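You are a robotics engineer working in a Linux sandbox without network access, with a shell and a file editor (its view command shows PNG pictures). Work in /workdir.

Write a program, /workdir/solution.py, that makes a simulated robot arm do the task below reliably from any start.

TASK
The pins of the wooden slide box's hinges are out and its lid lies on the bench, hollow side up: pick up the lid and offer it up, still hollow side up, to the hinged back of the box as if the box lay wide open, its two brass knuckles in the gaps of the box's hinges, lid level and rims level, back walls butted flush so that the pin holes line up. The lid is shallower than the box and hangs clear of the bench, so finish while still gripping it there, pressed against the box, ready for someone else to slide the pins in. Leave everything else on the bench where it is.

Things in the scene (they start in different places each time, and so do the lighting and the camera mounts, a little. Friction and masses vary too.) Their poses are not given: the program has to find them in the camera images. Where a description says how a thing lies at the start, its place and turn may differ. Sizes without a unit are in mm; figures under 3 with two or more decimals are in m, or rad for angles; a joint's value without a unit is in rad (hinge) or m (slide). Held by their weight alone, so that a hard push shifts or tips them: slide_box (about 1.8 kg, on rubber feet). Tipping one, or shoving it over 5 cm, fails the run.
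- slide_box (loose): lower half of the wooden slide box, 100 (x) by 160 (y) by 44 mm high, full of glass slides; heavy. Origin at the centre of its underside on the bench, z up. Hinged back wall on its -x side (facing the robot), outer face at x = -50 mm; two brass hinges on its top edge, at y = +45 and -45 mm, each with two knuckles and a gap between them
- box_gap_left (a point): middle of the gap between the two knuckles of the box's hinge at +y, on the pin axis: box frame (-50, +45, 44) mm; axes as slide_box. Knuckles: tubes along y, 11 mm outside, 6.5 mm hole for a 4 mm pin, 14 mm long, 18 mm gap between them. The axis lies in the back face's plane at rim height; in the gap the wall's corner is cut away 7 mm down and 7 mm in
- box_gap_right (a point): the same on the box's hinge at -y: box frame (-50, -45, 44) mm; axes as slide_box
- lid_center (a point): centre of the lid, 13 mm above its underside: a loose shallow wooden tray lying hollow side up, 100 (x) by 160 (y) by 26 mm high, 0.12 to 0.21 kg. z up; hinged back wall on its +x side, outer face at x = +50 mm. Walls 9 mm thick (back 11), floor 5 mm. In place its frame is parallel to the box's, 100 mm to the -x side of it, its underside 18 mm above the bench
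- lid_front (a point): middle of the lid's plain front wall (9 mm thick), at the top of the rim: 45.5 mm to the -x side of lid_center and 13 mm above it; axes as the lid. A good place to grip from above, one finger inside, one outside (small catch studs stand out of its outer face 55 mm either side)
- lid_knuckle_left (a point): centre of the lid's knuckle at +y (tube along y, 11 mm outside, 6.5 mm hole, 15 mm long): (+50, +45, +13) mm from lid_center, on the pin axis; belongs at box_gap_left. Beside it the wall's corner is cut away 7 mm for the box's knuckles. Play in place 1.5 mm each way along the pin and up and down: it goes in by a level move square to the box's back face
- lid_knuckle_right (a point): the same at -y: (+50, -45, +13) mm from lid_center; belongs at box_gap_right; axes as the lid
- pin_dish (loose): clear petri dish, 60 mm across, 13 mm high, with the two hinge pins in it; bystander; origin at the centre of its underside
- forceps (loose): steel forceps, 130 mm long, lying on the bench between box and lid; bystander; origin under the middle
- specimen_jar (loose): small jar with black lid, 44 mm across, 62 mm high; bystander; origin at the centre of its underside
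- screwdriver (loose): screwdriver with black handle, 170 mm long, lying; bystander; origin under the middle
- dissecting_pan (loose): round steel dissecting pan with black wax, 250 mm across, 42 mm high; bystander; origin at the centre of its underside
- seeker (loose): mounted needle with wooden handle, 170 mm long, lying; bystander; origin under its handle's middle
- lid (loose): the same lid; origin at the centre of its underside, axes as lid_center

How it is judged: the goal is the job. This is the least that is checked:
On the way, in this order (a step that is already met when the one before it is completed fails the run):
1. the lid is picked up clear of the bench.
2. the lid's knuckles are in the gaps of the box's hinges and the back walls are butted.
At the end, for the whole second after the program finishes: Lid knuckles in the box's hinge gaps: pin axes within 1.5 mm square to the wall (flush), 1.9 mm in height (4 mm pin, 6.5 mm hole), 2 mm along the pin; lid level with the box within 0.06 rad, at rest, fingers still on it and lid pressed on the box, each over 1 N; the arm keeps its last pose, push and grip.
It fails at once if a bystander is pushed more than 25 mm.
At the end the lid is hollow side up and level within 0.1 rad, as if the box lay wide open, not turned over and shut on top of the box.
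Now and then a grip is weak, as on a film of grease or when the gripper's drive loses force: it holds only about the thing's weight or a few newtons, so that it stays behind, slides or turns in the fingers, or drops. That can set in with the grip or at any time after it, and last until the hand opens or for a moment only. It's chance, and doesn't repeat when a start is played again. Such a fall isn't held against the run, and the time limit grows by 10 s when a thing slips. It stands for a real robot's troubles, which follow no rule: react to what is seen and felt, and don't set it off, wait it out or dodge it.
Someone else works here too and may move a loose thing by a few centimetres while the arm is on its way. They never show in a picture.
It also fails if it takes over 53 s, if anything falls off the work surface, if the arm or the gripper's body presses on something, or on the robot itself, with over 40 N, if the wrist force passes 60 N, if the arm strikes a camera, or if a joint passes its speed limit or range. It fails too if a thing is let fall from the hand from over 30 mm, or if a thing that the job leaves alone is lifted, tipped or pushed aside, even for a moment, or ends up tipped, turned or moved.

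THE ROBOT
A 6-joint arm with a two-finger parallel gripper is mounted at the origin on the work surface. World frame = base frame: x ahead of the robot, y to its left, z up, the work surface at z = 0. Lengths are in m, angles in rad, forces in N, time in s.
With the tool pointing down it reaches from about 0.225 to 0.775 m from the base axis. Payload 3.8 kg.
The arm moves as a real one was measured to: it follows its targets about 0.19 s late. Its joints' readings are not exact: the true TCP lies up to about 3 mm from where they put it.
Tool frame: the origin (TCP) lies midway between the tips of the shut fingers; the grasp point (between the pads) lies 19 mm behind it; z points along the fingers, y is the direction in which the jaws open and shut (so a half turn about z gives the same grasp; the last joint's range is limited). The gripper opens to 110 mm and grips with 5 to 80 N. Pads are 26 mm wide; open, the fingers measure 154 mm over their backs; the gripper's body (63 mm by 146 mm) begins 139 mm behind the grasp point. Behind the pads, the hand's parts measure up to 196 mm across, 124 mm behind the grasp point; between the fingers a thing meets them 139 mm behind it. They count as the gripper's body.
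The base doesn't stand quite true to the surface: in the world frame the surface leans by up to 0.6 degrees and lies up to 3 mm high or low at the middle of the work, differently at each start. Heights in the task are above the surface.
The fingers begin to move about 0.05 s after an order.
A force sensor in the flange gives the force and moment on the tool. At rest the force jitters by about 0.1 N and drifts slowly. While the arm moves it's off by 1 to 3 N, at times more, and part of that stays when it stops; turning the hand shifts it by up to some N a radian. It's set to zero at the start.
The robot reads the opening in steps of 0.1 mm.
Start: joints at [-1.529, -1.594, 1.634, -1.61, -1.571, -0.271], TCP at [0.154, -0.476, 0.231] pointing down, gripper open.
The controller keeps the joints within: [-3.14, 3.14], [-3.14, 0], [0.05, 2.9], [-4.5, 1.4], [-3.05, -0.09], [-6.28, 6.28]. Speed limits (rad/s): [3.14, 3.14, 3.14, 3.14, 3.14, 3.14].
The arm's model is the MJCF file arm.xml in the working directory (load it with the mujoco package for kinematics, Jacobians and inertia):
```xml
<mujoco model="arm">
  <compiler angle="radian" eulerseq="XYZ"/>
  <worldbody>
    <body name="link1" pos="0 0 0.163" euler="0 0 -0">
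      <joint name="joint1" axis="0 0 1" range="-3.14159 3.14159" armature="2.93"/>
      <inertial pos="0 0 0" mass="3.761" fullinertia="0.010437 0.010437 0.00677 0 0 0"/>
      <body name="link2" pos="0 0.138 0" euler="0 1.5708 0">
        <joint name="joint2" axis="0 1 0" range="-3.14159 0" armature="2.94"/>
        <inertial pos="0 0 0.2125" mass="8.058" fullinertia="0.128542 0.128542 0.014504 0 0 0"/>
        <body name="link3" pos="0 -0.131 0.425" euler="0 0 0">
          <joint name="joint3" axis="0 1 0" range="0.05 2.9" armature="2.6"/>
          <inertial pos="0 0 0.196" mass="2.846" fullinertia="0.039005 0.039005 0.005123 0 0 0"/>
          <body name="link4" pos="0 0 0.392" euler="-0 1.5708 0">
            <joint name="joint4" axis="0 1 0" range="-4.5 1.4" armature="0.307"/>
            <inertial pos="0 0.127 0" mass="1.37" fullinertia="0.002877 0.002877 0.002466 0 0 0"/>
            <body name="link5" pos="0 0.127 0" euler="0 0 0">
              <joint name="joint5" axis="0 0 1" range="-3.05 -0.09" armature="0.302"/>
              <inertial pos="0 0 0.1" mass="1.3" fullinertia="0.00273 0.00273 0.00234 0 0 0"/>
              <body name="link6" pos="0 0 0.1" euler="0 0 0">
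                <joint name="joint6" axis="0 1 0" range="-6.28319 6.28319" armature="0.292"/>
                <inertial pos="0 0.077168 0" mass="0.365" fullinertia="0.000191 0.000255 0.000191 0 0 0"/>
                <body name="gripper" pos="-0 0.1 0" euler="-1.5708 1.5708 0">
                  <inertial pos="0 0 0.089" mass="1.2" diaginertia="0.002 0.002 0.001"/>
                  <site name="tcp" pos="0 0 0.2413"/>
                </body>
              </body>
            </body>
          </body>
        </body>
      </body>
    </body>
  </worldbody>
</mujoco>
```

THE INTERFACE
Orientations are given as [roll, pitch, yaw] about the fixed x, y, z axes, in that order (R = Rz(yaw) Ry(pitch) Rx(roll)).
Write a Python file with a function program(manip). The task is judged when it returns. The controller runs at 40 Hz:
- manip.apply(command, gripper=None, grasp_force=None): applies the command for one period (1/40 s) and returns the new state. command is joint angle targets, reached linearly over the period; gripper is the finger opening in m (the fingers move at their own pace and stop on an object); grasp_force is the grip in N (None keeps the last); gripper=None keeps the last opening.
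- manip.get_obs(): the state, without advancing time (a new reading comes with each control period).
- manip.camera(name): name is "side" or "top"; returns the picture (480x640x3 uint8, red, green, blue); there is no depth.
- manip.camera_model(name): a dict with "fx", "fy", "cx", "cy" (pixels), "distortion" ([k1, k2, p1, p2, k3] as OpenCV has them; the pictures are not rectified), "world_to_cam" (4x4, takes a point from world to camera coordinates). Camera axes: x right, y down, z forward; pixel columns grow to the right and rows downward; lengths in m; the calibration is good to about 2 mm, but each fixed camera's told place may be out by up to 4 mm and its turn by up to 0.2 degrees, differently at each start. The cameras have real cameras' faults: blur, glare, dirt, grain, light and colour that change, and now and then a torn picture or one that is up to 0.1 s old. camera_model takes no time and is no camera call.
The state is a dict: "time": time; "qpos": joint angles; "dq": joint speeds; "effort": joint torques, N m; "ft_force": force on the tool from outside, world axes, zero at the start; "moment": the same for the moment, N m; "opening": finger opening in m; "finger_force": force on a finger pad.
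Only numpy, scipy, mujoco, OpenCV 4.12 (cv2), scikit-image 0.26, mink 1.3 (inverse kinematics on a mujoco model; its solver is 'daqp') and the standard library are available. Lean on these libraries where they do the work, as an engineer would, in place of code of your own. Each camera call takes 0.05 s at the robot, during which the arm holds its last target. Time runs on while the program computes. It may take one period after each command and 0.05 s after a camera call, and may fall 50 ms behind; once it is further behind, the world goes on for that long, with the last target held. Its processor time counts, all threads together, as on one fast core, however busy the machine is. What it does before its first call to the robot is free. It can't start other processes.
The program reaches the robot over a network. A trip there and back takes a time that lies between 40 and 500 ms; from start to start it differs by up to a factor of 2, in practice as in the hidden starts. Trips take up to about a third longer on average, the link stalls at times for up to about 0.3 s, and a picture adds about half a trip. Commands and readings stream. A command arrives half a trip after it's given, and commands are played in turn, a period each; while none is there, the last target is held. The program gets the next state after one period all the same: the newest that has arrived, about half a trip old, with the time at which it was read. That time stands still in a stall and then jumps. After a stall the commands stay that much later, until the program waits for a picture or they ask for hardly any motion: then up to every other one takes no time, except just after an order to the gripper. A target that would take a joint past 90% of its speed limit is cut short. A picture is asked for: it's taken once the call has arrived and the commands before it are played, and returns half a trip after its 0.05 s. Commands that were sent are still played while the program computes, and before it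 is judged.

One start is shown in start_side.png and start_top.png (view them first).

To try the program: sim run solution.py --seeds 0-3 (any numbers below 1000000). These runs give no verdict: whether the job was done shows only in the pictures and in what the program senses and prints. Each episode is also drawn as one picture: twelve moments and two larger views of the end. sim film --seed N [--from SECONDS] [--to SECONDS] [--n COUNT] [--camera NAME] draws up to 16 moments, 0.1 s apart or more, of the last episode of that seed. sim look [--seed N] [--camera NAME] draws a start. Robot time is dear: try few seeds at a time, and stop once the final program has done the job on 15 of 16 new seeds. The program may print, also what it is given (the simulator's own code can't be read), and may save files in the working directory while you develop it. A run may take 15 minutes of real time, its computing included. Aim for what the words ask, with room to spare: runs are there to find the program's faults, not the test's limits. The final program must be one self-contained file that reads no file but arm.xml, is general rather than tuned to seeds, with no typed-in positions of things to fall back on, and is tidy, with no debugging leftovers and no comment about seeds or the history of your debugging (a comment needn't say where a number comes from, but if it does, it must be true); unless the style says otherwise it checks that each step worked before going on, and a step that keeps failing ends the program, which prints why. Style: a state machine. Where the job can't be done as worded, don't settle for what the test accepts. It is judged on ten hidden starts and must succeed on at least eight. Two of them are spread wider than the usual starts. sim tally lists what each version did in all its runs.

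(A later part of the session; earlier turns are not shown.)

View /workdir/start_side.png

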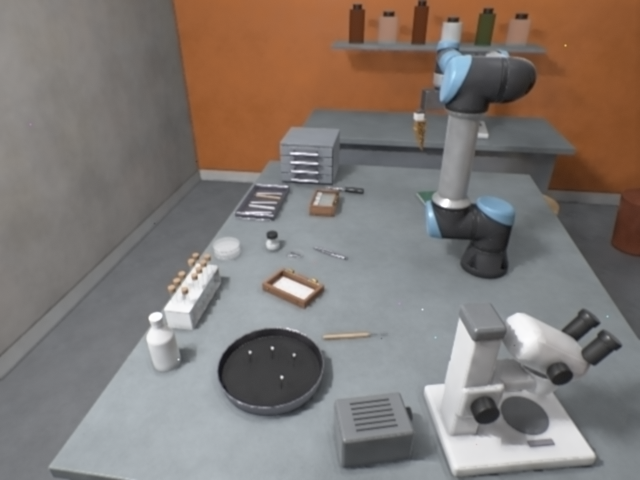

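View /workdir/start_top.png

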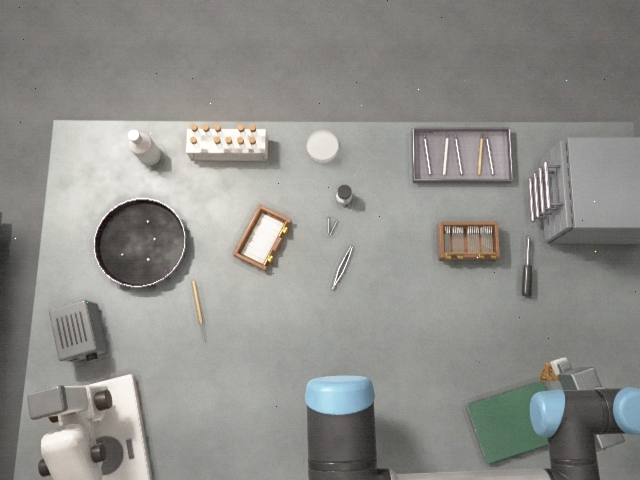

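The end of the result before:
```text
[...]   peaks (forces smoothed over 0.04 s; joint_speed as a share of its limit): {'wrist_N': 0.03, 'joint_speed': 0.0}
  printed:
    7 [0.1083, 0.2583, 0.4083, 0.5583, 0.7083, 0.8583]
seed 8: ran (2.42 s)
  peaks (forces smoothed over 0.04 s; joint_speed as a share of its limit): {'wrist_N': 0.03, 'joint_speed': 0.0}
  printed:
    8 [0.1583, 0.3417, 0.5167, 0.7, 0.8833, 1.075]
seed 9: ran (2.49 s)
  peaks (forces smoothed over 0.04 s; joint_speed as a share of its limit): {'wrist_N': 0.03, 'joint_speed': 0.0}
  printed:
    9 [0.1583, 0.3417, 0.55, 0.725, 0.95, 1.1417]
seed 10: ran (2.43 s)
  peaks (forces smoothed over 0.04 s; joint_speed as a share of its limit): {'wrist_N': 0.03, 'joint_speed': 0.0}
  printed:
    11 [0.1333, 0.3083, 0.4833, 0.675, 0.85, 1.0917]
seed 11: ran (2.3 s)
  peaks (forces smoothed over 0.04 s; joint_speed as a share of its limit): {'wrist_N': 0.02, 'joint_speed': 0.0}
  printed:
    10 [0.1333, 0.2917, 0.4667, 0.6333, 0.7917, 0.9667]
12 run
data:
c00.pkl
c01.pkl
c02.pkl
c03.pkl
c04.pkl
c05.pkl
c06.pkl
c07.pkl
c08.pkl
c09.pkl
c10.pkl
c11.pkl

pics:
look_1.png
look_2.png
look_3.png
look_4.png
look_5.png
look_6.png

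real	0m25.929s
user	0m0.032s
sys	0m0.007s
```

```bash
cd /workdir; cat > v1.py <<'E'
import pickle,glob,cv2,numpy as np
D=[pickle.load(open(f,'rb')) for f in sorted(glob.glob('data/c*.pkl'))]
for n in('top','side'):
    ims=[d[n][0][...,::-1] for d in D]
    if n=='top': ims=[i[100:380,40:620] for i in ims]
    else: ims=[i[130:410,20:600] for i in ims]
    cv2.imwrite(f'pics/all_{n}.png',np.vstack([np.hstack(ims[i:i+3]) for i in range(0,12,3)]))
for d in D:
    for n in('top','side'):
        T=np.linalg.inv(d['cm'][n]['world_to_cam']); print(n,T[:3,3].round(3),d['cm'][n]['fx'],end=' ')
    print()
E
python v1.py
```

View /workdir/pics/all_top.png

View /workdir/pics/all_side.png

```text
top [0.183 0.047 1.663] 600.9 side [0.326 1.257 0.785] 436.02666666666664 
top [0.184 0.057 1.667] 600.9 side [0.348 1.249 0.829] 436.02666666666664 
top [0.191 0.052 1.668] 600.9 side [0.36  1.253 0.801] 436.02666666666664 
top [0.192 0.032 1.645] 600.9 side [0.354 1.233 0.796] 436.02666666666664 
top [0.186 0.049 1.655] 600.9 side [0.338 1.242 0.814] 436.02666666666664 
top [0.187 0.041 1.674] 600.9 side [0.374 1.227 0.817] 436.02666666666664 
top [0.226 0.034 1.662] 600.9 side [0.361 1.235 0.804] 436.02666666666664 
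top [0.167 0.029 1.648] 600.9 side [0.332 1.226 0.816] 436.02666666666664 
top [0.214 0.063 1.66 ] 600.9 side [0.372 1.241 0.823] 436.02666666666664 
top [0.196 0.056 1.67 ] 600.9 side [0.373 1.257 0.806] 436.02666666666664 
top [0.178 0.049 1.67 ] 600.9 side [0.357 1.239 0.819] 436.02666666666664 
top [0.224 0.037 1.678] 600.9 side [0.377 1.252 0.831] 436.02666666666664
```

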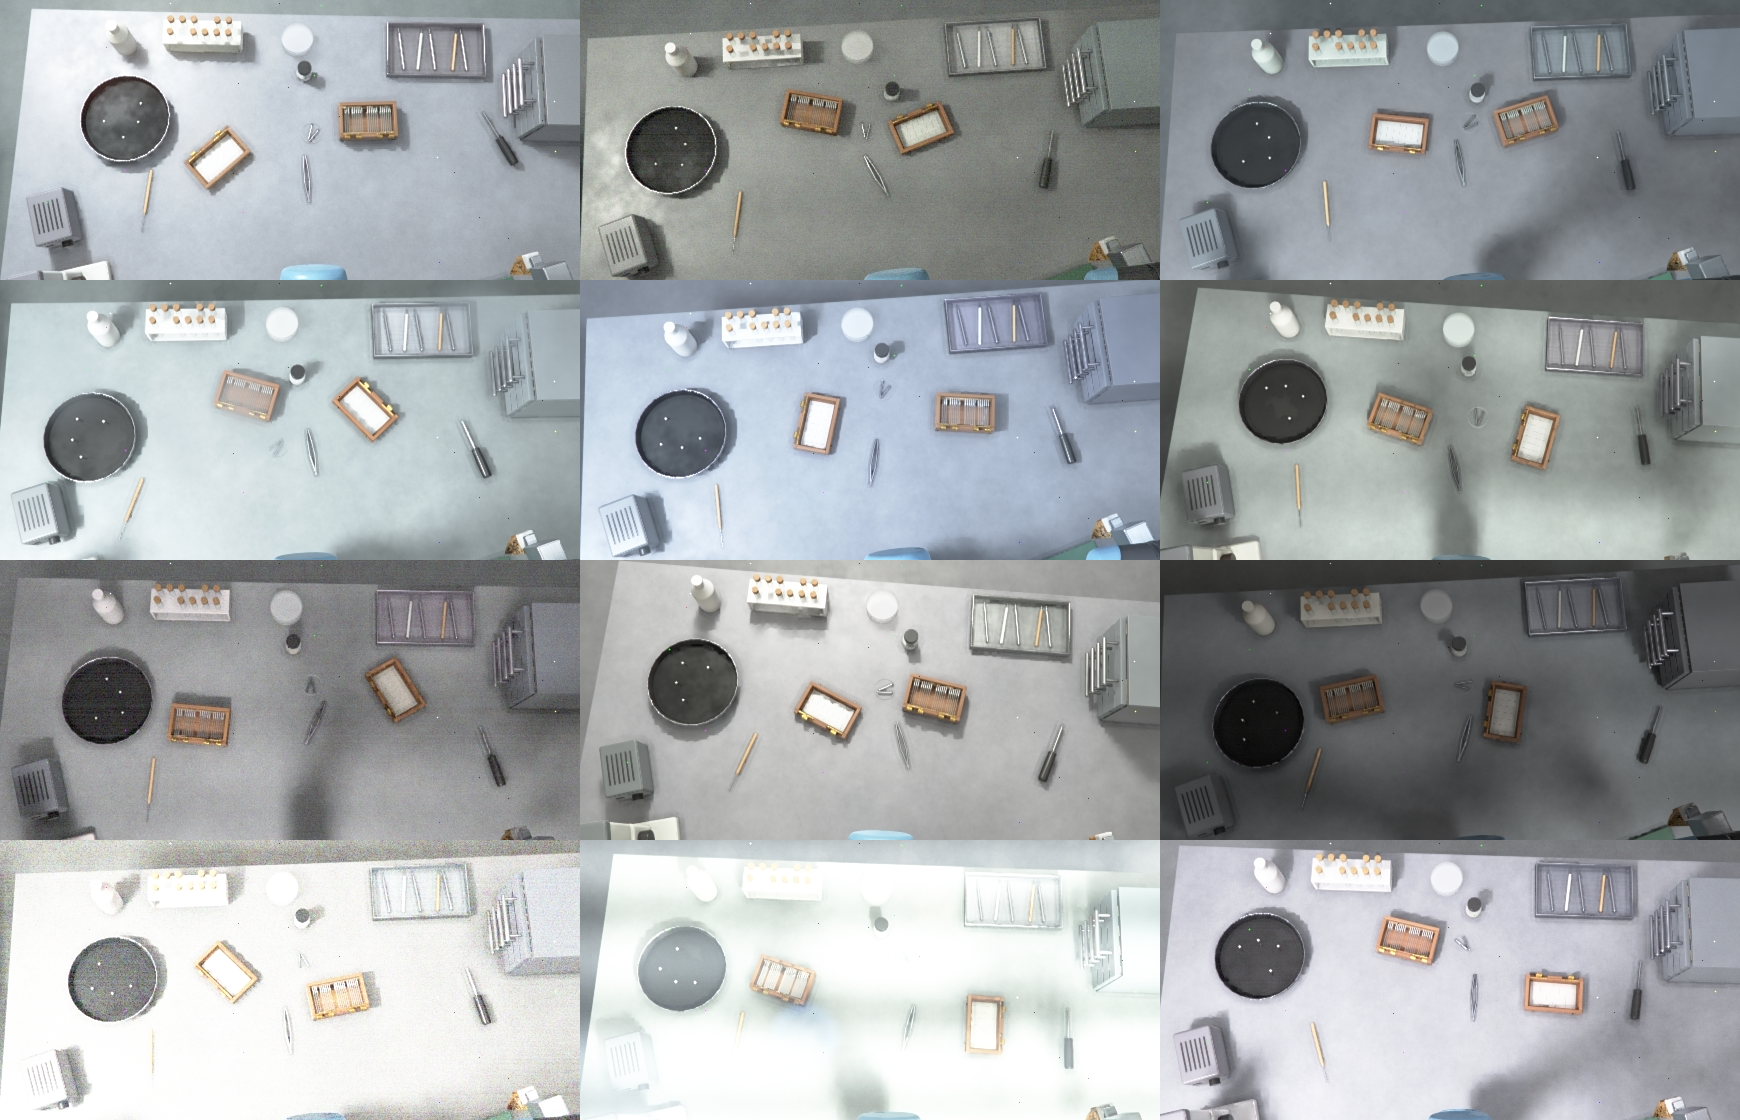

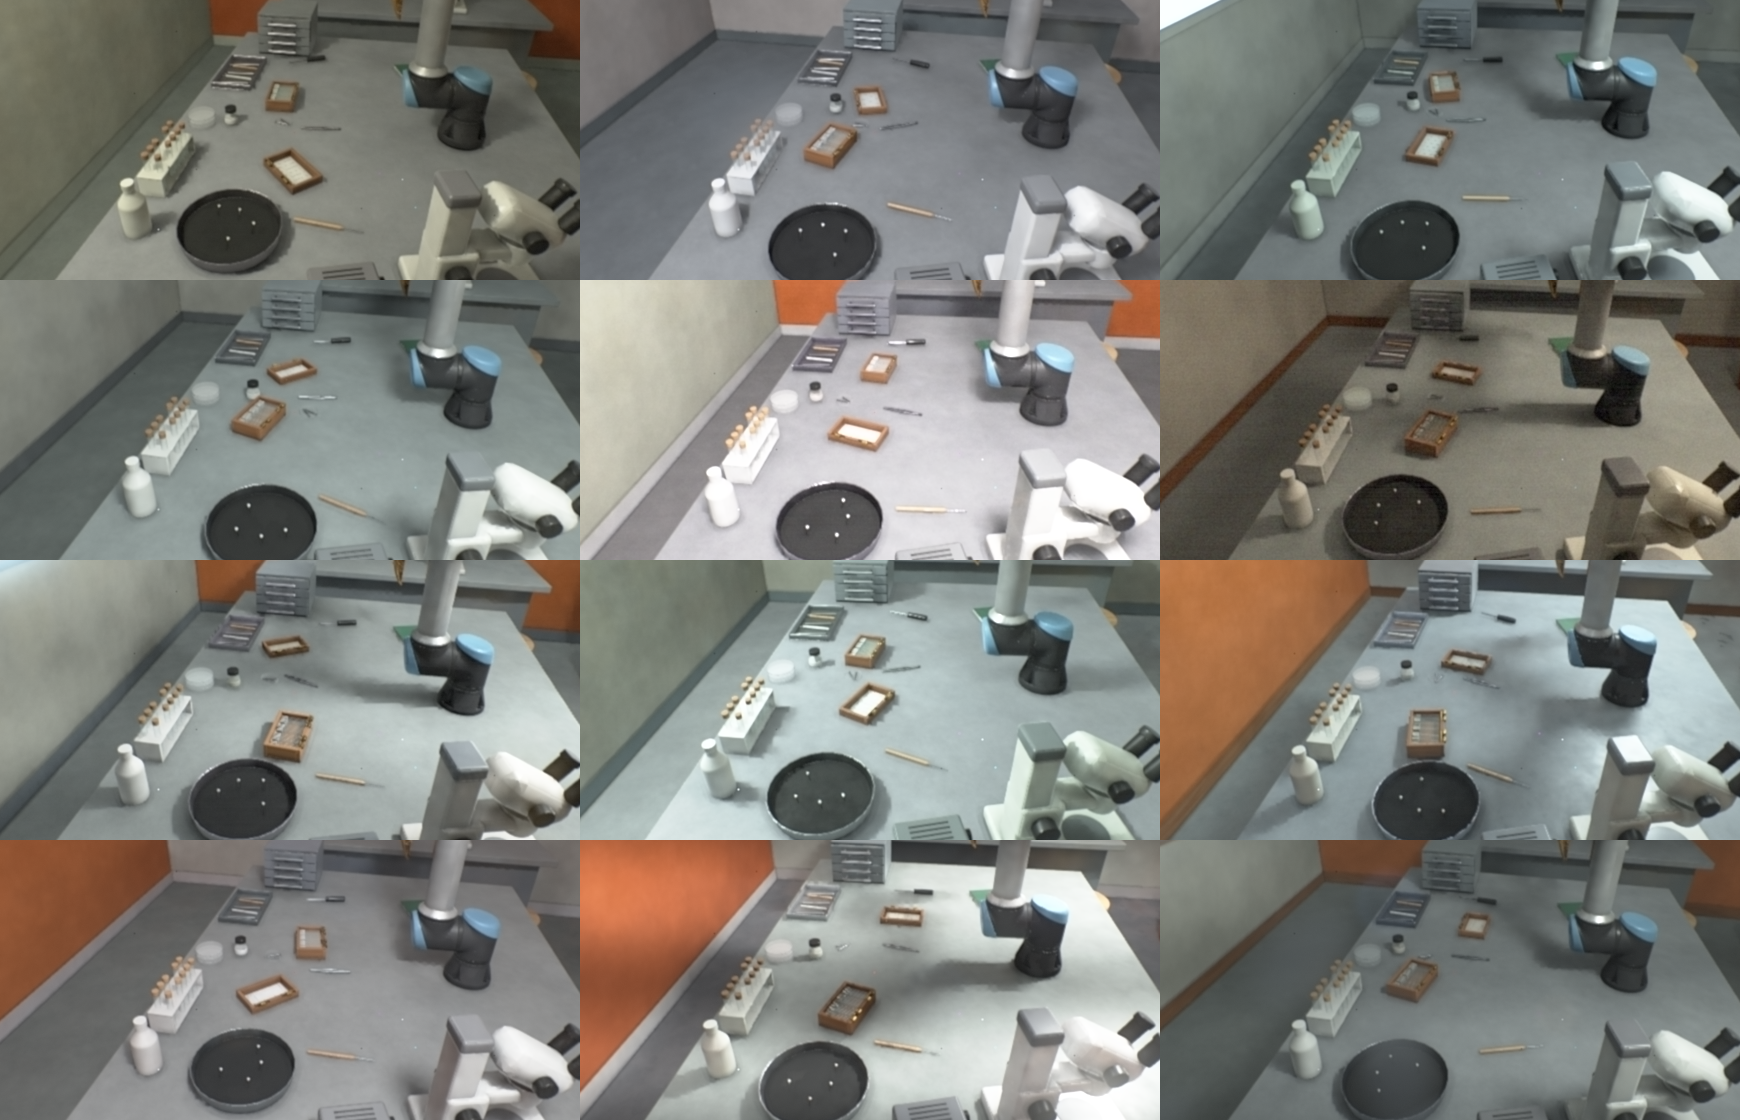

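```bash
cd /workdir; cat > v2.py <<'E'
import pickle,glob,cv2,numpy as np
D=[pickle.load(open(f,'rb')) for f in sorted(glob.glob('data/c*.pkl'))]
T=[((218,157),(368,120)),((923,127),(812,112)),((1400,132),(1527,120)),((365,408),(248,394)),((818,423),(965,412)),((1535,437),(1400,418)),((395,690),(200,724)),((828,710),(935,698)),((1504,711),(1352,698)),((227,972),(338,995)),((985,1024),(783,980)),((1553,993),(1408,940))]
S=[((293,170),(283,95)),((870,100),(830,145)),((1430,146),(1444,86)),((292,370),(258,417)),((858,433),(879,367)),((1456,373),(1431,432)),((285,646),(288,735)),((867,703),(865,651)),((1466,661),(1426,733)),((267,993),(311,942)),((902,915),(846,1006)),((1474,924),(1412,979))]
for n,P,o in(('top',T,(40,100)),('side',S,(20,130))):
    t=[]
    for d,p in zip(D,P):
        im=np.mean(d[n],0).astype(np.uint8)[...,::-1]
        for x,y in p:
            x=x%580+o[0];y=y%280+o[1]
            t.append(cv2.resize(im[y-45:y+45,x-45:x+45],None,fx=3.5,fy=3.5,interpolation=cv2.INTER_CUBIC))
    cv2.imwrite(f'pics/z_{n}.png',np.vstack([np.hstack(t[i:i+6]) for i in range(0,24,6)]))
E
python v2.py
```

View /workdir/pics/z_top.png

View /workdir/pics/z_side.png

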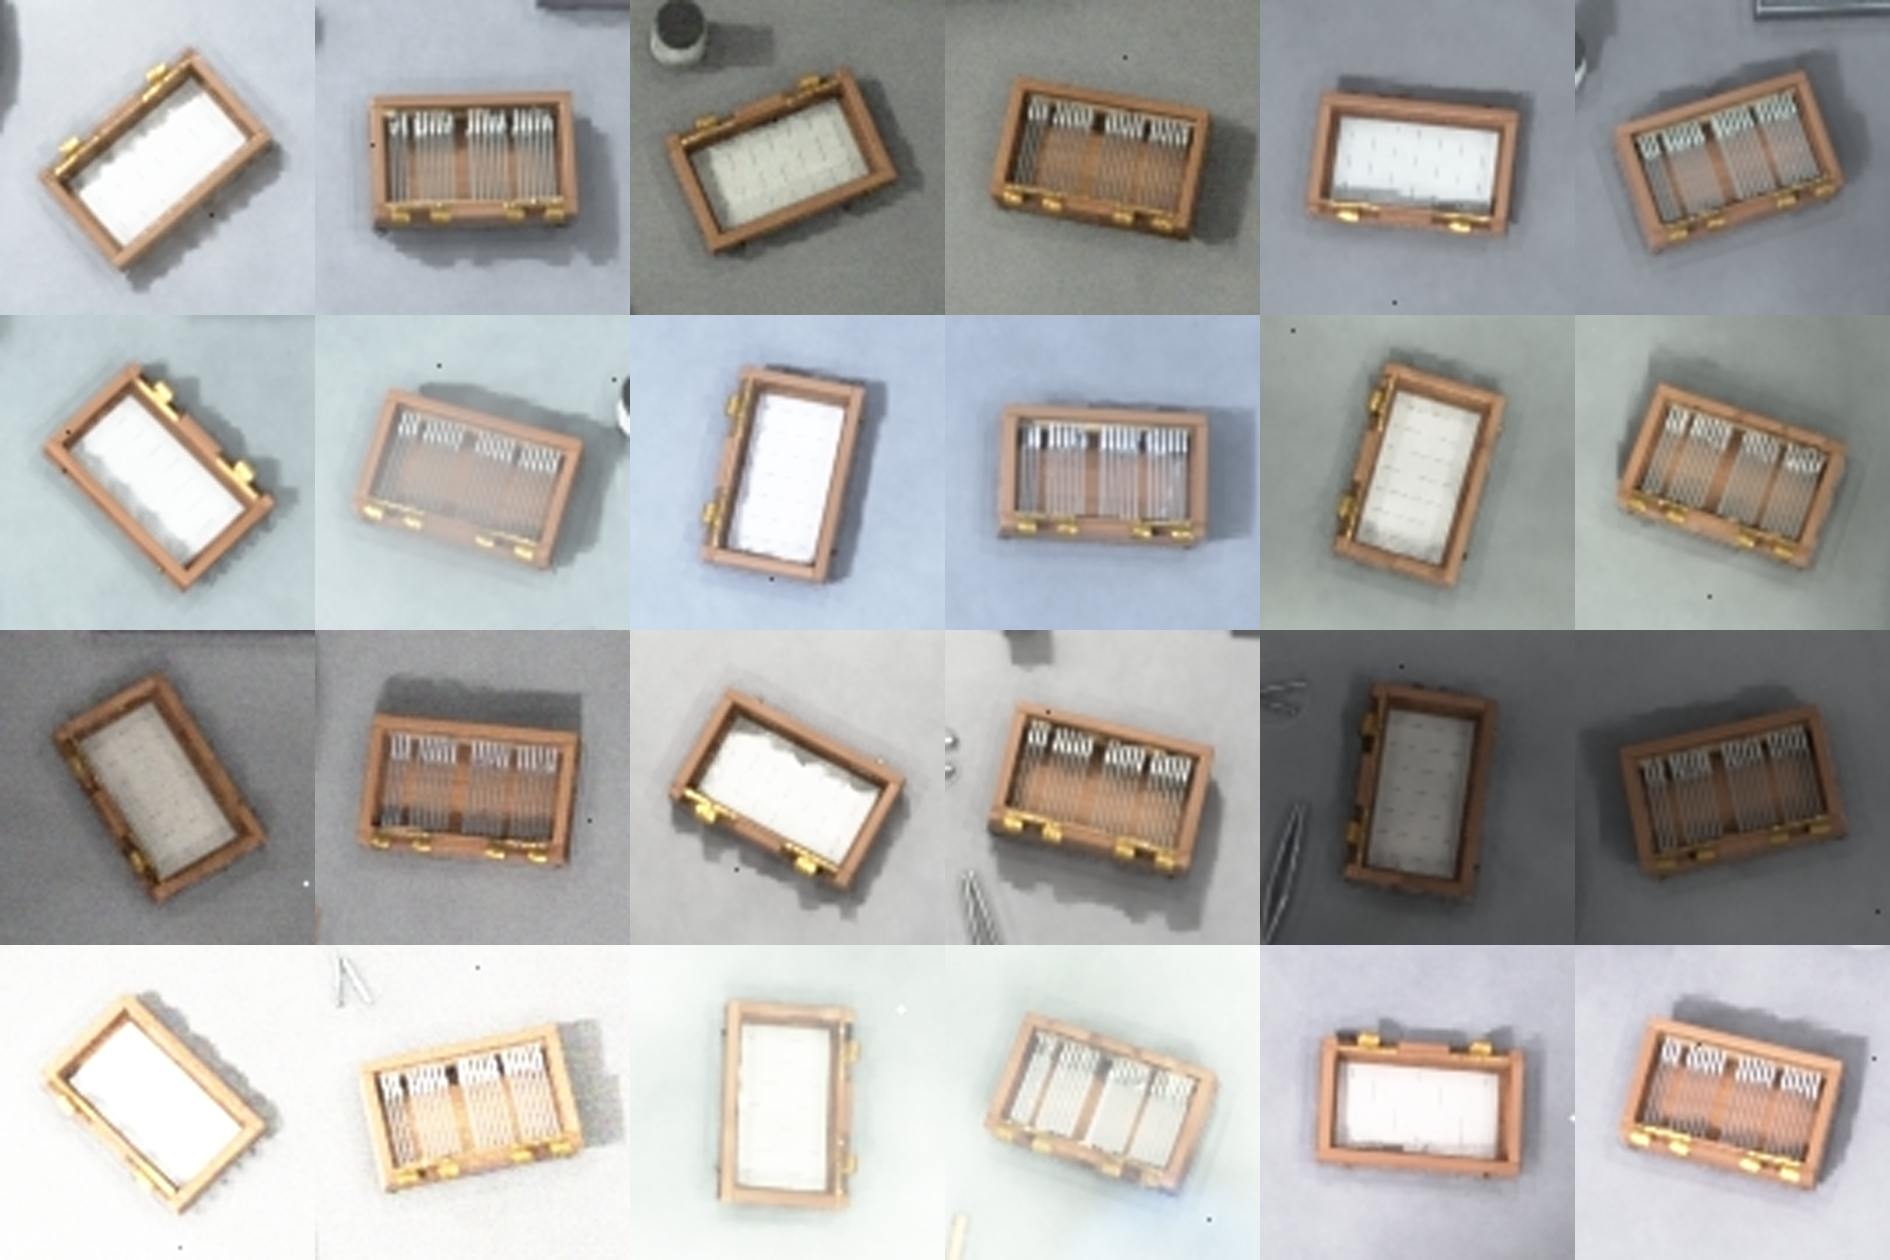

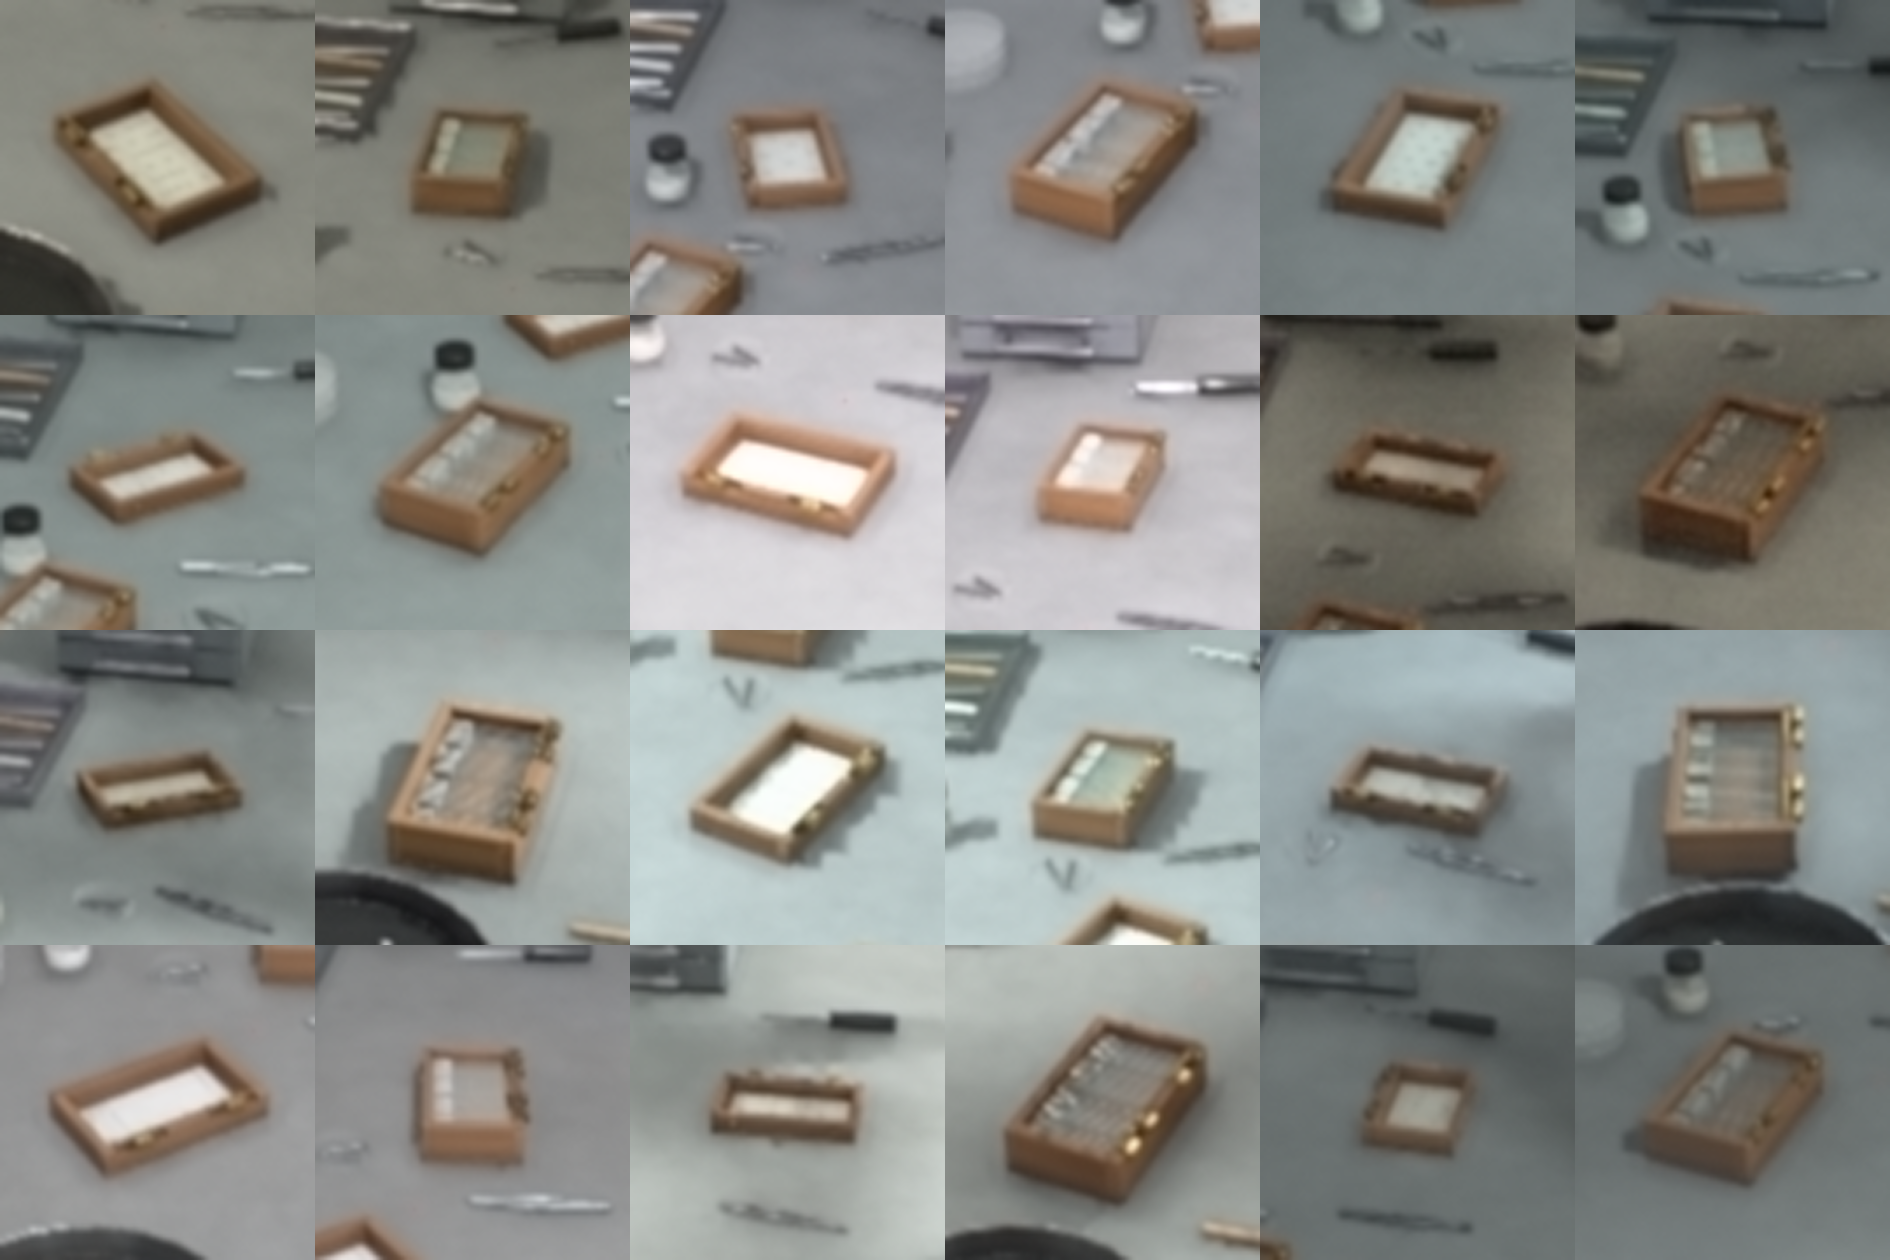

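```bash
cd /workdir; cat > vis.py <<'E'
import cv2
import numpy as np
from scipy.spatial.transform import Rotation

cv2.setNumThreads(1)

HALF_X, HALF_Y = 0.050, 0.080
WALL, BACK_WALL = 0.009, 0.011
KNUCKLE_R, HINGE_Y, NOTCH = 0.0055, 0.045, 0.007


def frame(xyz=(0, 0, 0), rpy=(0, 0, 0)):
    T = np.eye(4)
    T[:3, :3] = Rotation.from_euler("xyz", rpy).as_matrix()
    T[:3, 3] = xyz
    return T


def apply(T, pts):
    return np.asarray(pts) @ T[:3, :3].T + T[:3, 3]


def yaw_of(T):
    return np.arctan2(T[1, 0], T[0, 0])


def rect(x0, x1, y0, y1, z):
    return np.array([[x0, y0, z], [x1, y0, z], [x1, y1, z], [x0, y1, z]])


class Tray:
    """Box or lid as convex patches of one colour each, listed in painting order."""

    def __init__(self, height, floor, back, knuckles, notches):
        self.height, self.back = height, back
        inner_x = sorted([back * (HALF_X - BACK_WALL), -back * (HALF_X - WALL)])
        outer = rect(-HALF_X, HALF_X, -HALF_Y, HALF_Y, height)
        inner = rect(*inner_x, WALL - HALF_Y, HALF_Y - WALL, height)
        normals = np.array([[0, -1, 0], [1, 0, 0], [0, 1, 0], [-1, 0, 0]])
        patches = [("floor", inner * [1, 1, 0] + [0, 0, floor], None)]
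        for name, ring, z, sign in (("in", inner, floor, -1), ("out", outer, 0, 1)):
            for i in range(4):
                top = ring[[i, (i + 1) % 4]]
                quad = np.vstack([top, top[::-1] * [1, 1, 0] + [0, 0, z]])
                patches.append((f"{name}{i}", quad, sign * normals[i]))
        for i in range(4):
            j = (i + 1) % 4
            patches.append(("rim", np.array([outer[i], outer[j], inner[j], inner[i]]), None))
        for y, half in notches:
            patches.append(("notch", rect(back * (HALF_X - NOTCH), back * HALF_X, y - half, y + half, height), None))
        turn = np.linspace(0, 2 * np.pi, 10, endpoint=False)
        for y, half in knuckles:
            tube = [[back * HALF_X + KNUCKLE_R * np.cos(a), y + end, height + KNUCKLE_R * np.sin(a)]
                    for end in (-half, half) for a in turn]
            patches.append(("brass", np.array(tube), None))
        self.names = ["bench"] + list(dict.fromkeys(p[0] for p in patches))
        self.points = np.vstack([p[1] for p in patches])
        ends = np.cumsum([len(p[1]) for p in patches])
        self.patches = [(self.names.index(name), slice(end - len(pts), end), normal)
                        for (name, pts, normal), end in zip(patches, ends)]
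        self.outline = np.vstack([outer, outer * [1, 1, 0]])


HINGES = (-HINGE_Y, HINGE_Y)
BOX = Tray(0.044, 0.030, -1, [(y + d, 0.007) for y in HINGES for d in (-0.016, 0.016)], [(y, 0.009) for y in HINGES])
LID = Tray(0.026, 0.005, 1, [(y, 0.0075) for y in HINGES], [(y, 0.0245) for y in HINGES])


class Camera:
    def __init__(self, model, blur):
        self.K = np.array([[model["fx"], 0, model["cx"]], [0, model["fy"], model["cy"]], [0, 0, 1]])
        self.distortion = np.asarray(model["distortion"], float)
        self.to_cam = np.asarray(model["world_to_cam"], float)
        self.centre = np.linalg.inv(self.to_cam)[:3, 3]
        self.blur = blur

    def project(self, pts):
        p = apply(self.to_cam, np.reshape(pts, (-1, 3)))
        return cv2.projectPoints(p, np.zeros(3), np.zeros(3), self.K, self.distortion)[0][:, 0]


class Patch:
    """The part of one picture around a tray, and the means to draw the tray into it."""
    FINE = 5

    def __init__(self, camera, image, hidden, tray, pose, margin=9):
        self.camera, self.tray = camera, tray
        uv = camera.project(apply(pose, tray.outline))
        self.corner = np.clip(np.floor(uv.min(0) - margin), 0, [630, 470]).astype(int)
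        far = np.clip(np.ceil(uv.max(0) + margin), self.corner + 10, [640, 480]).astype(int)
        self.size = tuple(far - self.corner)
        window = np.s_[self.corner[1]:far[1], self.corner[0]:far[0]]
        rgb = image[window]
        self.seen = ~hidden[window]
        border = np.vstack([rgb[0], rgb[-1], rgb[:, 0], rgb[:, -1]])
        r, g, b = np.moveaxis(rgb / (np.median(border, 0) + 1), 2, 0)
        self.data = np.dstack([r - b, g - 0.65 * b - 0.35 * r, LUMA * (r + g + b) / 3]).astype(np.float32)

    def labels(self, pose, shift):
        uv = self.camera.project(apply(pose, self.tray.points)) + shift - self.corner
        fine = np.round(((uv + 0.5) * self.FINE - 0.5) * 16).astype(np.int32)
        eye = apply(np.linalg.inv(pose), self.camera.centre)
        out = np.zeros((self.size[1] * self.FINE, self.size[0] * self.FINE), np.uint8)
        for label, part, normal in self.tray.patches:
            if normal is None or normal @ (eye - self.tray.points[part.start]) > 0:
                cv2.fillConvexPoly(out, cv2.convexHull(fine[part]), label, cv2.LINE_8, 4)
        return out

    def soften(self, fine):
        small = cv2.resize(fine, self.size, interpolation=cv2.INTER_AREA)
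        return cv2.GaussianBlur(small, (0, 0), self.camera.blur)

    def draw(self, labels, colours):
        table = np.zeros((256, 1, 3), np.float32)
        table[:len(colours), 0] = colours
        return self.soften(cv2.LUT(cv2.merge([labels] * 3), table))

    def explain(self, pose, shift):
        """Fit a colour to every face; return the cover maps, colours, residuals and pixel weights."""
        labels = self.labels(pose, shift)
        cover = np.stack([self.soften(cv2.compare(labels, i, cv2.CMP_EQ)).ravel()
                          for i in range(len(self.tray.names))], 1).astype(np.float32) / 255
        body = (cover[:, 0] < 0.5).reshape(self.seen.shape).astype(np.uint8)
        near = cv2.dilate(body, cv2.getStructuringElement(cv2.MORPH_ELLIPSE, (11, 11))) > 0
        use = (near & self.seen).ravel()
        A, y = cover[use], self.data.reshape(-1, 3)[use]
        w = np.ones(len(y), np.float32)
        tie = np.eye(A.shape[1])
        tie[:, self.tray.names.index("rim")] -= 1
        tie = 0.3 * tie.T @ tie + 1e-3 * np.eye(len(tie))
        for _ in range(2):
            colours = np.linalg.solve(A.T @ (A * w[:, None]) + tie, A.T @ (y * w[:, None]))
            res = y - A @ colours
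            sq = (res ** 2).sum(1)
            scale = np.median(sq) + 1e-5 if len(sq) else 1.0
            w = 1 / (1 + sq / (6 * scale))
        return dict(use=use, cover=A, data=y, colours=colours, res=res, weight=w / scale, full=cover)

LUMA=0.25

def fit(patches, pose, shifts, free, prior=None, rounds=6):
    """Gauss-Newton fit. free: indices out of (x, y, z, roll, pitch, yaw, image column, image row)."""
    steps = np.array([0.001, 0.001, 0.001, 0.015, 0.02, 0.015, 0.4, 0.4])[free]
    shifts = np.array(shifts, float)
    total = np.zeros(len(free))

    def moved(d):
        full = np.zeros(8)
        full[free] = d * steps
        return pose @ frame(full[:3], full[3:6]), shifts + full[6:]

    for _ in range(rounds):
        H, g = np.eye(len(free)) * 1.0, np.zeros(len(free))
        for k, patch in enumerate(patches):
            e = patch.explain(pose, shifts[k])
            J = []
            for d in np.eye(len(free)):
                pair = [patch.draw(patch.labels(T, s[k]), e["colours"]) for T, s in (moved(d), moved(-d))]
                J.append((pair[0] - pair[1]).reshape(-1, 3)[e["use"]] / 2)
            J = np.array(J)
            A, w = e["cover"], e["weight"][:, None]
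            J -= A @ np.linalg.solve(A.T @ (A * w) + w.mean()*0.3*np.eye(A.shape[1]), (A * w).T @ J)
            H += np.einsum("ipc,jpc->ij", J * w, J)
            g += np.einsum("ipc,pc->i", J * w, e["res"])
        d = np.clip(np.linalg.solve(H, g), -4, 4)
        pose, shifts = moved(d)
        if np.abs(d).max() < 0.1:
            break
    return pose, shifts


def woodiness(image):
    rgb = cv2.GaussianBlur(image, (0, 0), 0.7)
    r, g, b = np.moveaxis(rgb / np.median(rgb[::4, ::4].reshape(-1, 3), 0), 2, 0)
    return np.clip((r - b) / (r + g + b + 0.15), -0.02, 0.25)


def find_rims(camera, image, count=2):
    cell = 0.004
    xs, ys = np.arange(0.12, 0.88, cell), np.arange(-0.64, 0.64, cell)
    grid = np.stack(np.meshgrid(xs, ys, [0.028], indexing="ij"), -1).reshape(-1, 3)
    uv = camera.project(grid).reshape(len(xs), len(ys), 2).astype(np.float32)
    plan = cv2.remap(woodiness(image), uv, None, cv2.INTER_LINEAR)
    u, v = np.meshgrid(*[np.arange(-28, 29) * cell] * 2, indexing="ij")
    best, best_yaw = np.full(plan.shape, -1.0), np.zeros(plan.shape)
    for yaw in np.arange(-np.pi / 2, np.pi / 2, np.pi / 30):
        a, b = u * np.cos(yaw) + v * np.sin(yaw), v * np.cos(yaw) - u * np.sin(yaw)
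        sides = []
        for out, along, half in ((a - HALF_X, b, HALF_Y), (-a - HALF_X, b, HALF_Y), (b - HALF_Y, a, HALF_X), (-b - HALF_Y, a, HALF_X)):
            on = (abs(out + 0.005) < 0.005) & (abs(along) < half)
            off = (abs(out - 0.011) < 0.005) & (abs(along) < half)
            sides.append(cv2.filter2D(plan, -1, (on / on.sum() - off / off.sum()).astype(np.float32)))
        score = (np.min(sides, 0) + 0.5 * np.mean(sides, 0)) / 1.5
        best_yaw[score > best] = yaw
        best = np.maximum(best, score)
    found = []
    for _ in range(count):
        i, j = np.unravel_index(best.argmax(), best.shape)
        found.append((frame((xs[i], ys[j], 0), (0, 0, best_yaw[i, j])), best[i, j]))
        best[np.hypot(xs[:, None] - xs[i], ys - ys[j]) < 0.09] = -1
    return found
E
cat > t1.py <<'E'
import os; os.environ['OPENBLAS_NUM_THREADS']='1'
import pickle,glob,time
from vis import *
np.set_printoptions(precision=3,suppress=True,linewidth=160)
tiles=[]
for f in sorted(glob.glob('data/c*.pkl')):
    d=pickle.load(open(f,'rb'))
    cams=[Camera(d['cm']['top'],0.7),Camera(d['cm']['side'],1.0)]
    ims=[np.median(d[n],0).astype(np.float32) for n in('top','side')]
    hid=np.zeros((480,640),bool)
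    t=time.time(); c=find_rims(cams[0],ims[0],3); print(f,[round(s,3) for _,s in c],time.time()-t)
    for P,_ in c[:2]:
        out=[]
        for tray,flip in((BOX,0),(LID,0),(LID,np.pi)):
            t=time.time()
            T=P@frame(rpy=(0,0,flip))
            p=Patch(cams[0],ims[0],hid,tray,T); T,_=fit([p],T,[[0,0]],[0,1,5]); e=p.explain(T,0)
            p2=Patch(cams[1],ims[1],hid,tray,T); _,s=fit([p2],T,[[0,0]],[6,7]); e2=p2.explain(T,s[0])
            q=[(x['res']**2).sum()/((x['data']-x['data'].mean(0))**2).sum() for x in(e,e2)]
            C=e['colours'];n=tray.names
            print('  ',tray is BOX,T[:2,3],round(yaw_of(T),3),s[0],np.array(q),'brass',C[n.index('brass')]-C[n.index('rim')],'floor',C[1],'%.2f'%(time.time()-t))
E
python t1.py
```

```text
data/c00.pkl [np.float64(0.128), np.float64(0.1), np.float64(0.017)] 0.529198169708252
   True [ 0.623 -0.146] 0.05 [ 0.288 -0.394] [0.201 0.108] brass [ 0.063  0.084 -0.026] floor [0.19  0.028 0.18 ] 0.08
   False [ 0.628 -0.148] 0.051 [ 1.523 -1.979] [0.267 0.235] brass [-0.174 -0.032  0.036] floor [0.195 0.029 0.182] 0.08
   False [ 0.628 -0.148] -3.093 [ 1.573 -1.977] [0.234 0.234] brass [-0.141 -0.005 -0.099] floor [0.19  0.028 0.181] 0.08
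   True [0.506 0.269] 0.751 [-1.436  1.888] [0.276 0.374] brass [-0.118 -0.014 -0.063] floor [0.104 0.016 0.272] 0.14
   False [0.509 0.271] 0.749 [-0.32   0.994] [0.16  0.067] brass [0.141 0.126 0.015] floor [0.101 0.016 0.279] 0.15
   False [0.509 0.271] -2.393 [-0.217  1.07 ] [0.243 0.066] brass [-0.131 -0.013 -0.073] floor [0.1   0.016 0.278] 0.15
data/c01.pkl [np.float64(0.147), np.float64(0.145), np.float64(0.016)] 0.5416996479034424
   True [ 0.609 -0.102] 0.317 [-1.56   1.915] [0.229 0.313] brass [-0.183 -0.004 -0.071] floor [0.085 0.024 0.334] 0.10
   False [ 0.615 -0.104] 0.317 [-0.854  1.423] [0.135 0.096] brass [0.068 0.104 0.005] floor [0.08  0.024 0.341] 0.09
   False [ 0.614 -0.105] -2.825 [-0.924  1.418] [0.19  0.097] brass [-0.179 -0.019 -0.078] floor [0.078 0.024 0.34 ] 0.09
   True [0.68  0.201] -0.247 [-0.213 -0.085] [0.23  0.107] brass [0.119 0.106 0.01 ] floor [0.282 0.023 0.191] 0.07
   False [0.684 0.203] -0.245 [ 1.012 -2.252] [0.3   0.239] brass [-0.166 -0.032  0.005] floor [0.293 0.027 0.193] 0.10
   False [0.684 0.203] 2.895 [ 1.229 -2.313] [0.276 0.236] brass [-0.184 -0.001 -0.112] floor [0.282 0.026 0.192] 0.10
data/c02.pkl [np.float64(0.138), np.float64(0.129), np.float64(0.019)] 0.5038347244262695
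   True [0.603 0.199] -0.141 [-1.655  2.269] [0.182 0.325] brass [-0.113 -0.    -0.04 ] floor [0.104 0.027 0.334] 0.10
   False [0.607 0.201] -0.139 [-0.435 -0.823] [0.152 0.115] brass [-0.183 -0.023 -0.061] floor [0.097 0.027 0.342] 0.10
   False [0.607 0.201] 3.001 [-0.343 -0.867] [0.125 0.111] brass [0.113 0.154 0.061] floor [0.096 0.027 0.341] 0.11
   True [ 0.629 -0.158] 0.269 [-0.35  -1.302] [0.166 0.107] brass [ 0.031  0.087 -0.016] floor [0.201 0.03  0.232] 0.10
   False [ 0.634 -0.16 ] 0.266 [ 0.512 -2.63 ] [0.212 0.225] brass [-0.17  -0.021 -0.007] floor [0.197 0.03  0.231] 0.11
   False [ 0.633 -0.16 ] -2.874 [ 0.49  -2.638] [0.199 0.222] brass [-0.133 -0.003 -0.068] floor [0.191 0.031 0.232] 0.09
data/c03.pkl [np.float64(0.138), np.float64(0.065), np.float64(0.013)] 0.5872154235839844
   True [ 0.607 -0.165] -0.839 [-0.134  0.637] [0.209 0.189] brass [-0.05  -0.014 -0.008] floor [ 0.109 -0.013  0.282] 0.15
   False [ 0.612 -0.167] -0.835 [1.169 0.797] [0.097 0.055] brass [0.03  0.156 0.073] floor [ 0.104 -0.013  0.286] 0.11
   False [ 0.611 -0.166] 2.305 [1.063 0.769] [0.16  0.067] brass [-0.093 -0.013 -0.017] floor [ 0.104 -0.013  0.286] 0.10
   True [0.655 0.162] -0.296 [ 1.987 -0.742] [0.203 0.119] brass [-0.011  0.063  0.031] floor [ 0.134 -0.008  0.208] 0.11
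   False [0.659 0.164] -0.298 [ 3.052 -2.401] [0.258 0.262] brass [-0.036 -0.009 -0.024] floor [ 0.131 -0.01   0.208] 0.11
   False [0.66  0.164] 2.846 [ 3.281 -2.578] [0.256 0.247] brass [-0.115  0.005 -0.012] floor [ 0.129 -0.01   0.208] 0.11
data/c04.pkl [np.float64(0.128), np.float64(0.114), np.float64(0.019)] 0.6291701793670654
   True [ 0.574 -0.221] -0.133 [-1.013  0.476] [0.17  0.088] brass [ 0.093  0.099 -0.001] floor [0.211 0.015 0.209] 0.09
   False [ 0.578 -0.224] -0.134 [-0.061 -1.133] [0.23  0.199] brass [-0.171 -0.028 -0.007] floor [0.214 0.014 0.208] 0.08
   False [ 0.578 -0.224] 3.008 [-0.059 -1.139] [0.198 0.198] brass [-0.131 -0.008 -0.065] floor [0.209 0.014 0.209] 0.07
   True [0.573 0.191] 1.303 [-2.305  0.681] [0.185 0.369] brass [-0.148 -0.016 -0.057] floor [0.166 0.016 0.282] 0.11
   False [0.578 0.192] 1.302 [-0.671  0.488] [0.106 0.062] brass [ 0.064  0.095 -0.014] floor [0.166 0.016 0.287] 0.09
   False [0.578 0.192] -1.839 [-0.445  0.301] [0.173 0.063] brass [-0.15  -0.015 -0.059] floor [0.164 0.016 0.286] 0.12
data/c05.pkl [np.float64(0.135), np.float64(0.134), np.float64(0.018)] 0.5687925815582275
   True [0.578 0.205] -0.253 [-1.461  0.221] [0.166 0.171] brass [0.109 0.11  0.008] floor [0.215 0.008 0.205] 0.11
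   False [0.582 0.207] -0.253 [-0.287 -2.164] [0.218 0.29 ] brass [-0.17  -0.022 -0.019] floor [0.224 0.008 0.21 ] 0.12
   False [0.582 0.207] 2.889 [-0.25  -2.231] [0.199 0.278] brass [-0.057  0.006 -0.026] floor [0.218 0.007 0.211] 0.13
   True [ 0.548 -0.177] 1.346 [-2.45   0.506] [0.213 0.283] brass [-0.196 -0.01   0.013] floor [ 0.092 -0.011  0.311] 0.11
   False [ 0.553 -0.179] 1.345 [-1.733  0.808] [0.123 0.076] brass [ 0.049  0.1   -0.026] floor [ 0.087 -0.012  0.316] 0.08
   False [ 0.553 -0.179] -1.797 [-1.596  0.639] [0.172 0.076] brass [-0.169 -0.007  0.004] floor [ 0.087 -0.012  0.317] 0.09
data/c06.pkl [np.float64(0.159), np.float64(0.143), np.float64(0.017)] 0.5293679237365723
   True [ 0.621 -0.25 ] -1.028 [-1.3   -0.082] [0.163 0.152] brass [-0.124 -0.005 -0.084] floor [0.15  0.031 0.31 ] 0.12
   False [ 0.626 -0.253] -1.025 [-0.286 -0.216] [0.116 0.059] brass [-0.161 -0.016 -0.011] floor [0.15  0.034 0.313] 0.08
   False [ 0.626 -0.253] 2.116 [-0.122 -0.11 ] [0.113 0.062] brass [-0.029  0.083 -0.012] floor [0.148 0.034 0.314] 0.07
   True [0.513 0.29 ] -0.075 [-0.816 -0.828] [0.214 0.206] brass [ 0.024  0.103 -0.005] floor [0.236 0.006 0.188] 0.10
   False [0.516 0.293] -0.073 [ 0.019 -3.242] [0.256 0.356] brass [-0.143 -0.021 -0.03 ] floor [0.238 0.006 0.187] 0.10
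   False [0.516 0.293] 3.068 [-0.122 -3.382] [0.25 0.36] brass [-0.09  -0.008 -0.035] floor [0.232 0.005 0.189] 0.09
data/c07.pkl [np.float64(0.12), np.float64(0.118), np.float64(0.012)] 0.5239205360412598
   True [ 0.6   -0.107] -0.163 [-0.955 -0.526] [0.284 0.166] brass [0.151 0.14  0.013] floor [0.227 0.024 0.167] 0.09
   False [ 0.603 -0.109] -0.165 [ 0.153 -2.26 ] [0.371 0.293] brass [-0.146 -0.033  0.04 ] floor [0.241 0.026 0.17 ] 0.10
   False [ 0.604 -0.109] 2.977 [ 0.416 -2.229] [0.32  0.296] brass [-0.164 -0.003 -0.125] floor [0.23  0.025 0.168] 0.14
   True [0.539 0.184] -0.403 [-1.457  2.098] [0.22  0.341] brass [-0.153  0.004 -0.115] floor [0.032 0.01  0.28 ] 0.21
   False [0.543 0.186] -0.402 [-0.768 -0.06 ] [0.227 0.132] brass [-0.144 -0.022  0.019] floor [0.03  0.008 0.286] 0.18
   False [0.543 0.185] 2.74 [-0.535 -0.049] [0.166 0.131] brass [0.11  0.18  0.032] floor [0.028 0.008 0.285] 0.17
data/c08.pkl [np.float64(0.147), np.float64(0.145), np.float64(0.02)] 0.7848505973815918
   True [ 0.538 -0.114] 1.353 [0.165 0.052] [0.227 0.278] brass [-0.203 -0.014  0.008] floor [0.137 0.018 0.29 ] 0.14
   False [ 0.541 -0.116] 1.353 [ 0.583 -0.479] [0.136 0.116] brass [ 0.108  0.097 -0.018] floor [0.124 0.021 0.293] 0.11
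   False [ 0.541 -0.116] -1.788 [ 0.781 -0.672] [0.2   0.122] brass [-0.17  -0.011  0.007] floor [0.125 0.021 0.294] 0.13
   True [0.601 0.307] 0.171 [ 1.137 -0.619] [0.149 0.239] brass [0.098 0.108 0.011] floor [0.238 0.013 0.17 ] 0.16
   False [0.605 0.309] 0.172 [ 2.242 -2.546] [0.205 0.431] brass [-0.136 -0.022 -0.007] floor [0.237 0.021 0.168] 0.17
   False [0.605 0.309] -2.969 [ 1.985 -2.983] [0.19  0.398] brass [-0.08   0.002 -0.043] floor [0.232 0.021 0.17 ] 0.15
data/c09.pkl [np.float64(0.078), np.float64(0.074), np.float64(0.01)] 0.7674281597137451
   True [ 0.539 -0.082] 0.165 [0.152 2.009] [0.268 0.105] brass [ 0.137  0.084 -0.021] floor [0.149 0.027 0.218] 0.13
   False [ 0.542 -0.083] 0.166 [ 0.808 -0.318] [0.332 0.232] brass [-0.134 -0.03   0.029] floor [0.154 0.029 0.218] 0.15
   False [ 0.542 -0.083] -2.978 [ 1.122 -0.448] [0.289 0.227] brass [ 0.031 -0.036 -0.079] floor [0.147 0.027 0.219] 0.15
   True [0.62  0.226] -0.815 [-0.659  3.139] [0.257 0.432] brass [0.001 0.    0.007] floor [0.014 0.003 0.248] 0.21
   False [0.623 0.229] -0.816 [0.032 3.304] [0.187 0.068] brass [-0.066 -0.042 -0.051] floor [0.006 0.003 0.25 ] 0.15
   False [0.624 0.228] 2.328 [0.381 3.614] [0.186 0.071] brass [-0.011  0.037  0.009] floor [0.006 0.002 0.25 ] 0.12
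data/c10.pkl [np.float64(0.072), np.float64(0.066), np.float64(0.011)] 0.5366842746734619
   True [ 0.462 -0.253] -1.602 [-3.193  0.203] [0.219 0.195] brass [-0.08  -0.002  0.009] floor [ 0.026 -0.006  0.251] 0.09
   False [ 0.465 -0.257] -1.602 [-2.788  0.336] [0.103 0.087] brass [ 0.007  0.038 -0.002] floor [ 0.026 -0.007  0.253] 0.09
   False [ 0.465 -0.256] 1.54 [-2.825  0.355] [0.158 0.095] brass [-0.087 -0.003  0.009] floor [ 0.025 -0.007  0.253] 0.08
   True [0.567 0.312] -0.274 [-3.375 -0.073] [0.24  0.172] brass [0.005 0.039 0.005] floor [0.06  0.006 0.231] 0.10
   False [0.572 0.314] -0.272 [-1.7   -2.805] [0.279 0.341] brass [-0.094  0.001  0.004] floor [0.065 0.007 0.233] 0.12
   False [0.572 0.315] 2.869 [-1.668 -2.916] [0.26  0.306] brass [-0.104 -0.015 -0.043] floor [0.063 0.007 0.234] 0.10
data/c11.pkl [np.float64(0.136), np.float64(0.124), np.float64(0.016)] 0.6241641044616699
   True [ 0.526 -0.247] -0.047 [-1.361  0.716] [0.238 0.241] brass [-0.117 -0.02   0.005] floor [0.11  0.031 0.273] 0.09
   False [ 0.53 -0.25] -0.052 [-0.509  1.314] [0.12  0.087] brass [0.106 0.141 0.013] floor [0.106 0.034 0.278] 0.09
   False [ 0.53 -0.25] 3.091 [-0.463  1.396] [0.192 0.098] brass [-0.119 -0.02   0.002] floor [0.106 0.033 0.277] 0.08
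   True [0.674 0.163] -0.215 [-0.305  0.763] [0.206 0.125] brass [-0.048  0.142  0.03 ] floor [0.248 0.004 0.183] 0.08
   False [0.678 0.165] -0.215 [ 0.816 -1.846] [0.267 0.228] brass [-0.112 -0.023 -0.014] floor [0.256 0.006 0.183] 0.10
   False [0.678 0.165] 2.927 [ 0.918 -2.016] [0.257 0.217] brass [-0.004 -0.007 -0.041] floor [0.249 0.004 0.183] 0.10
```

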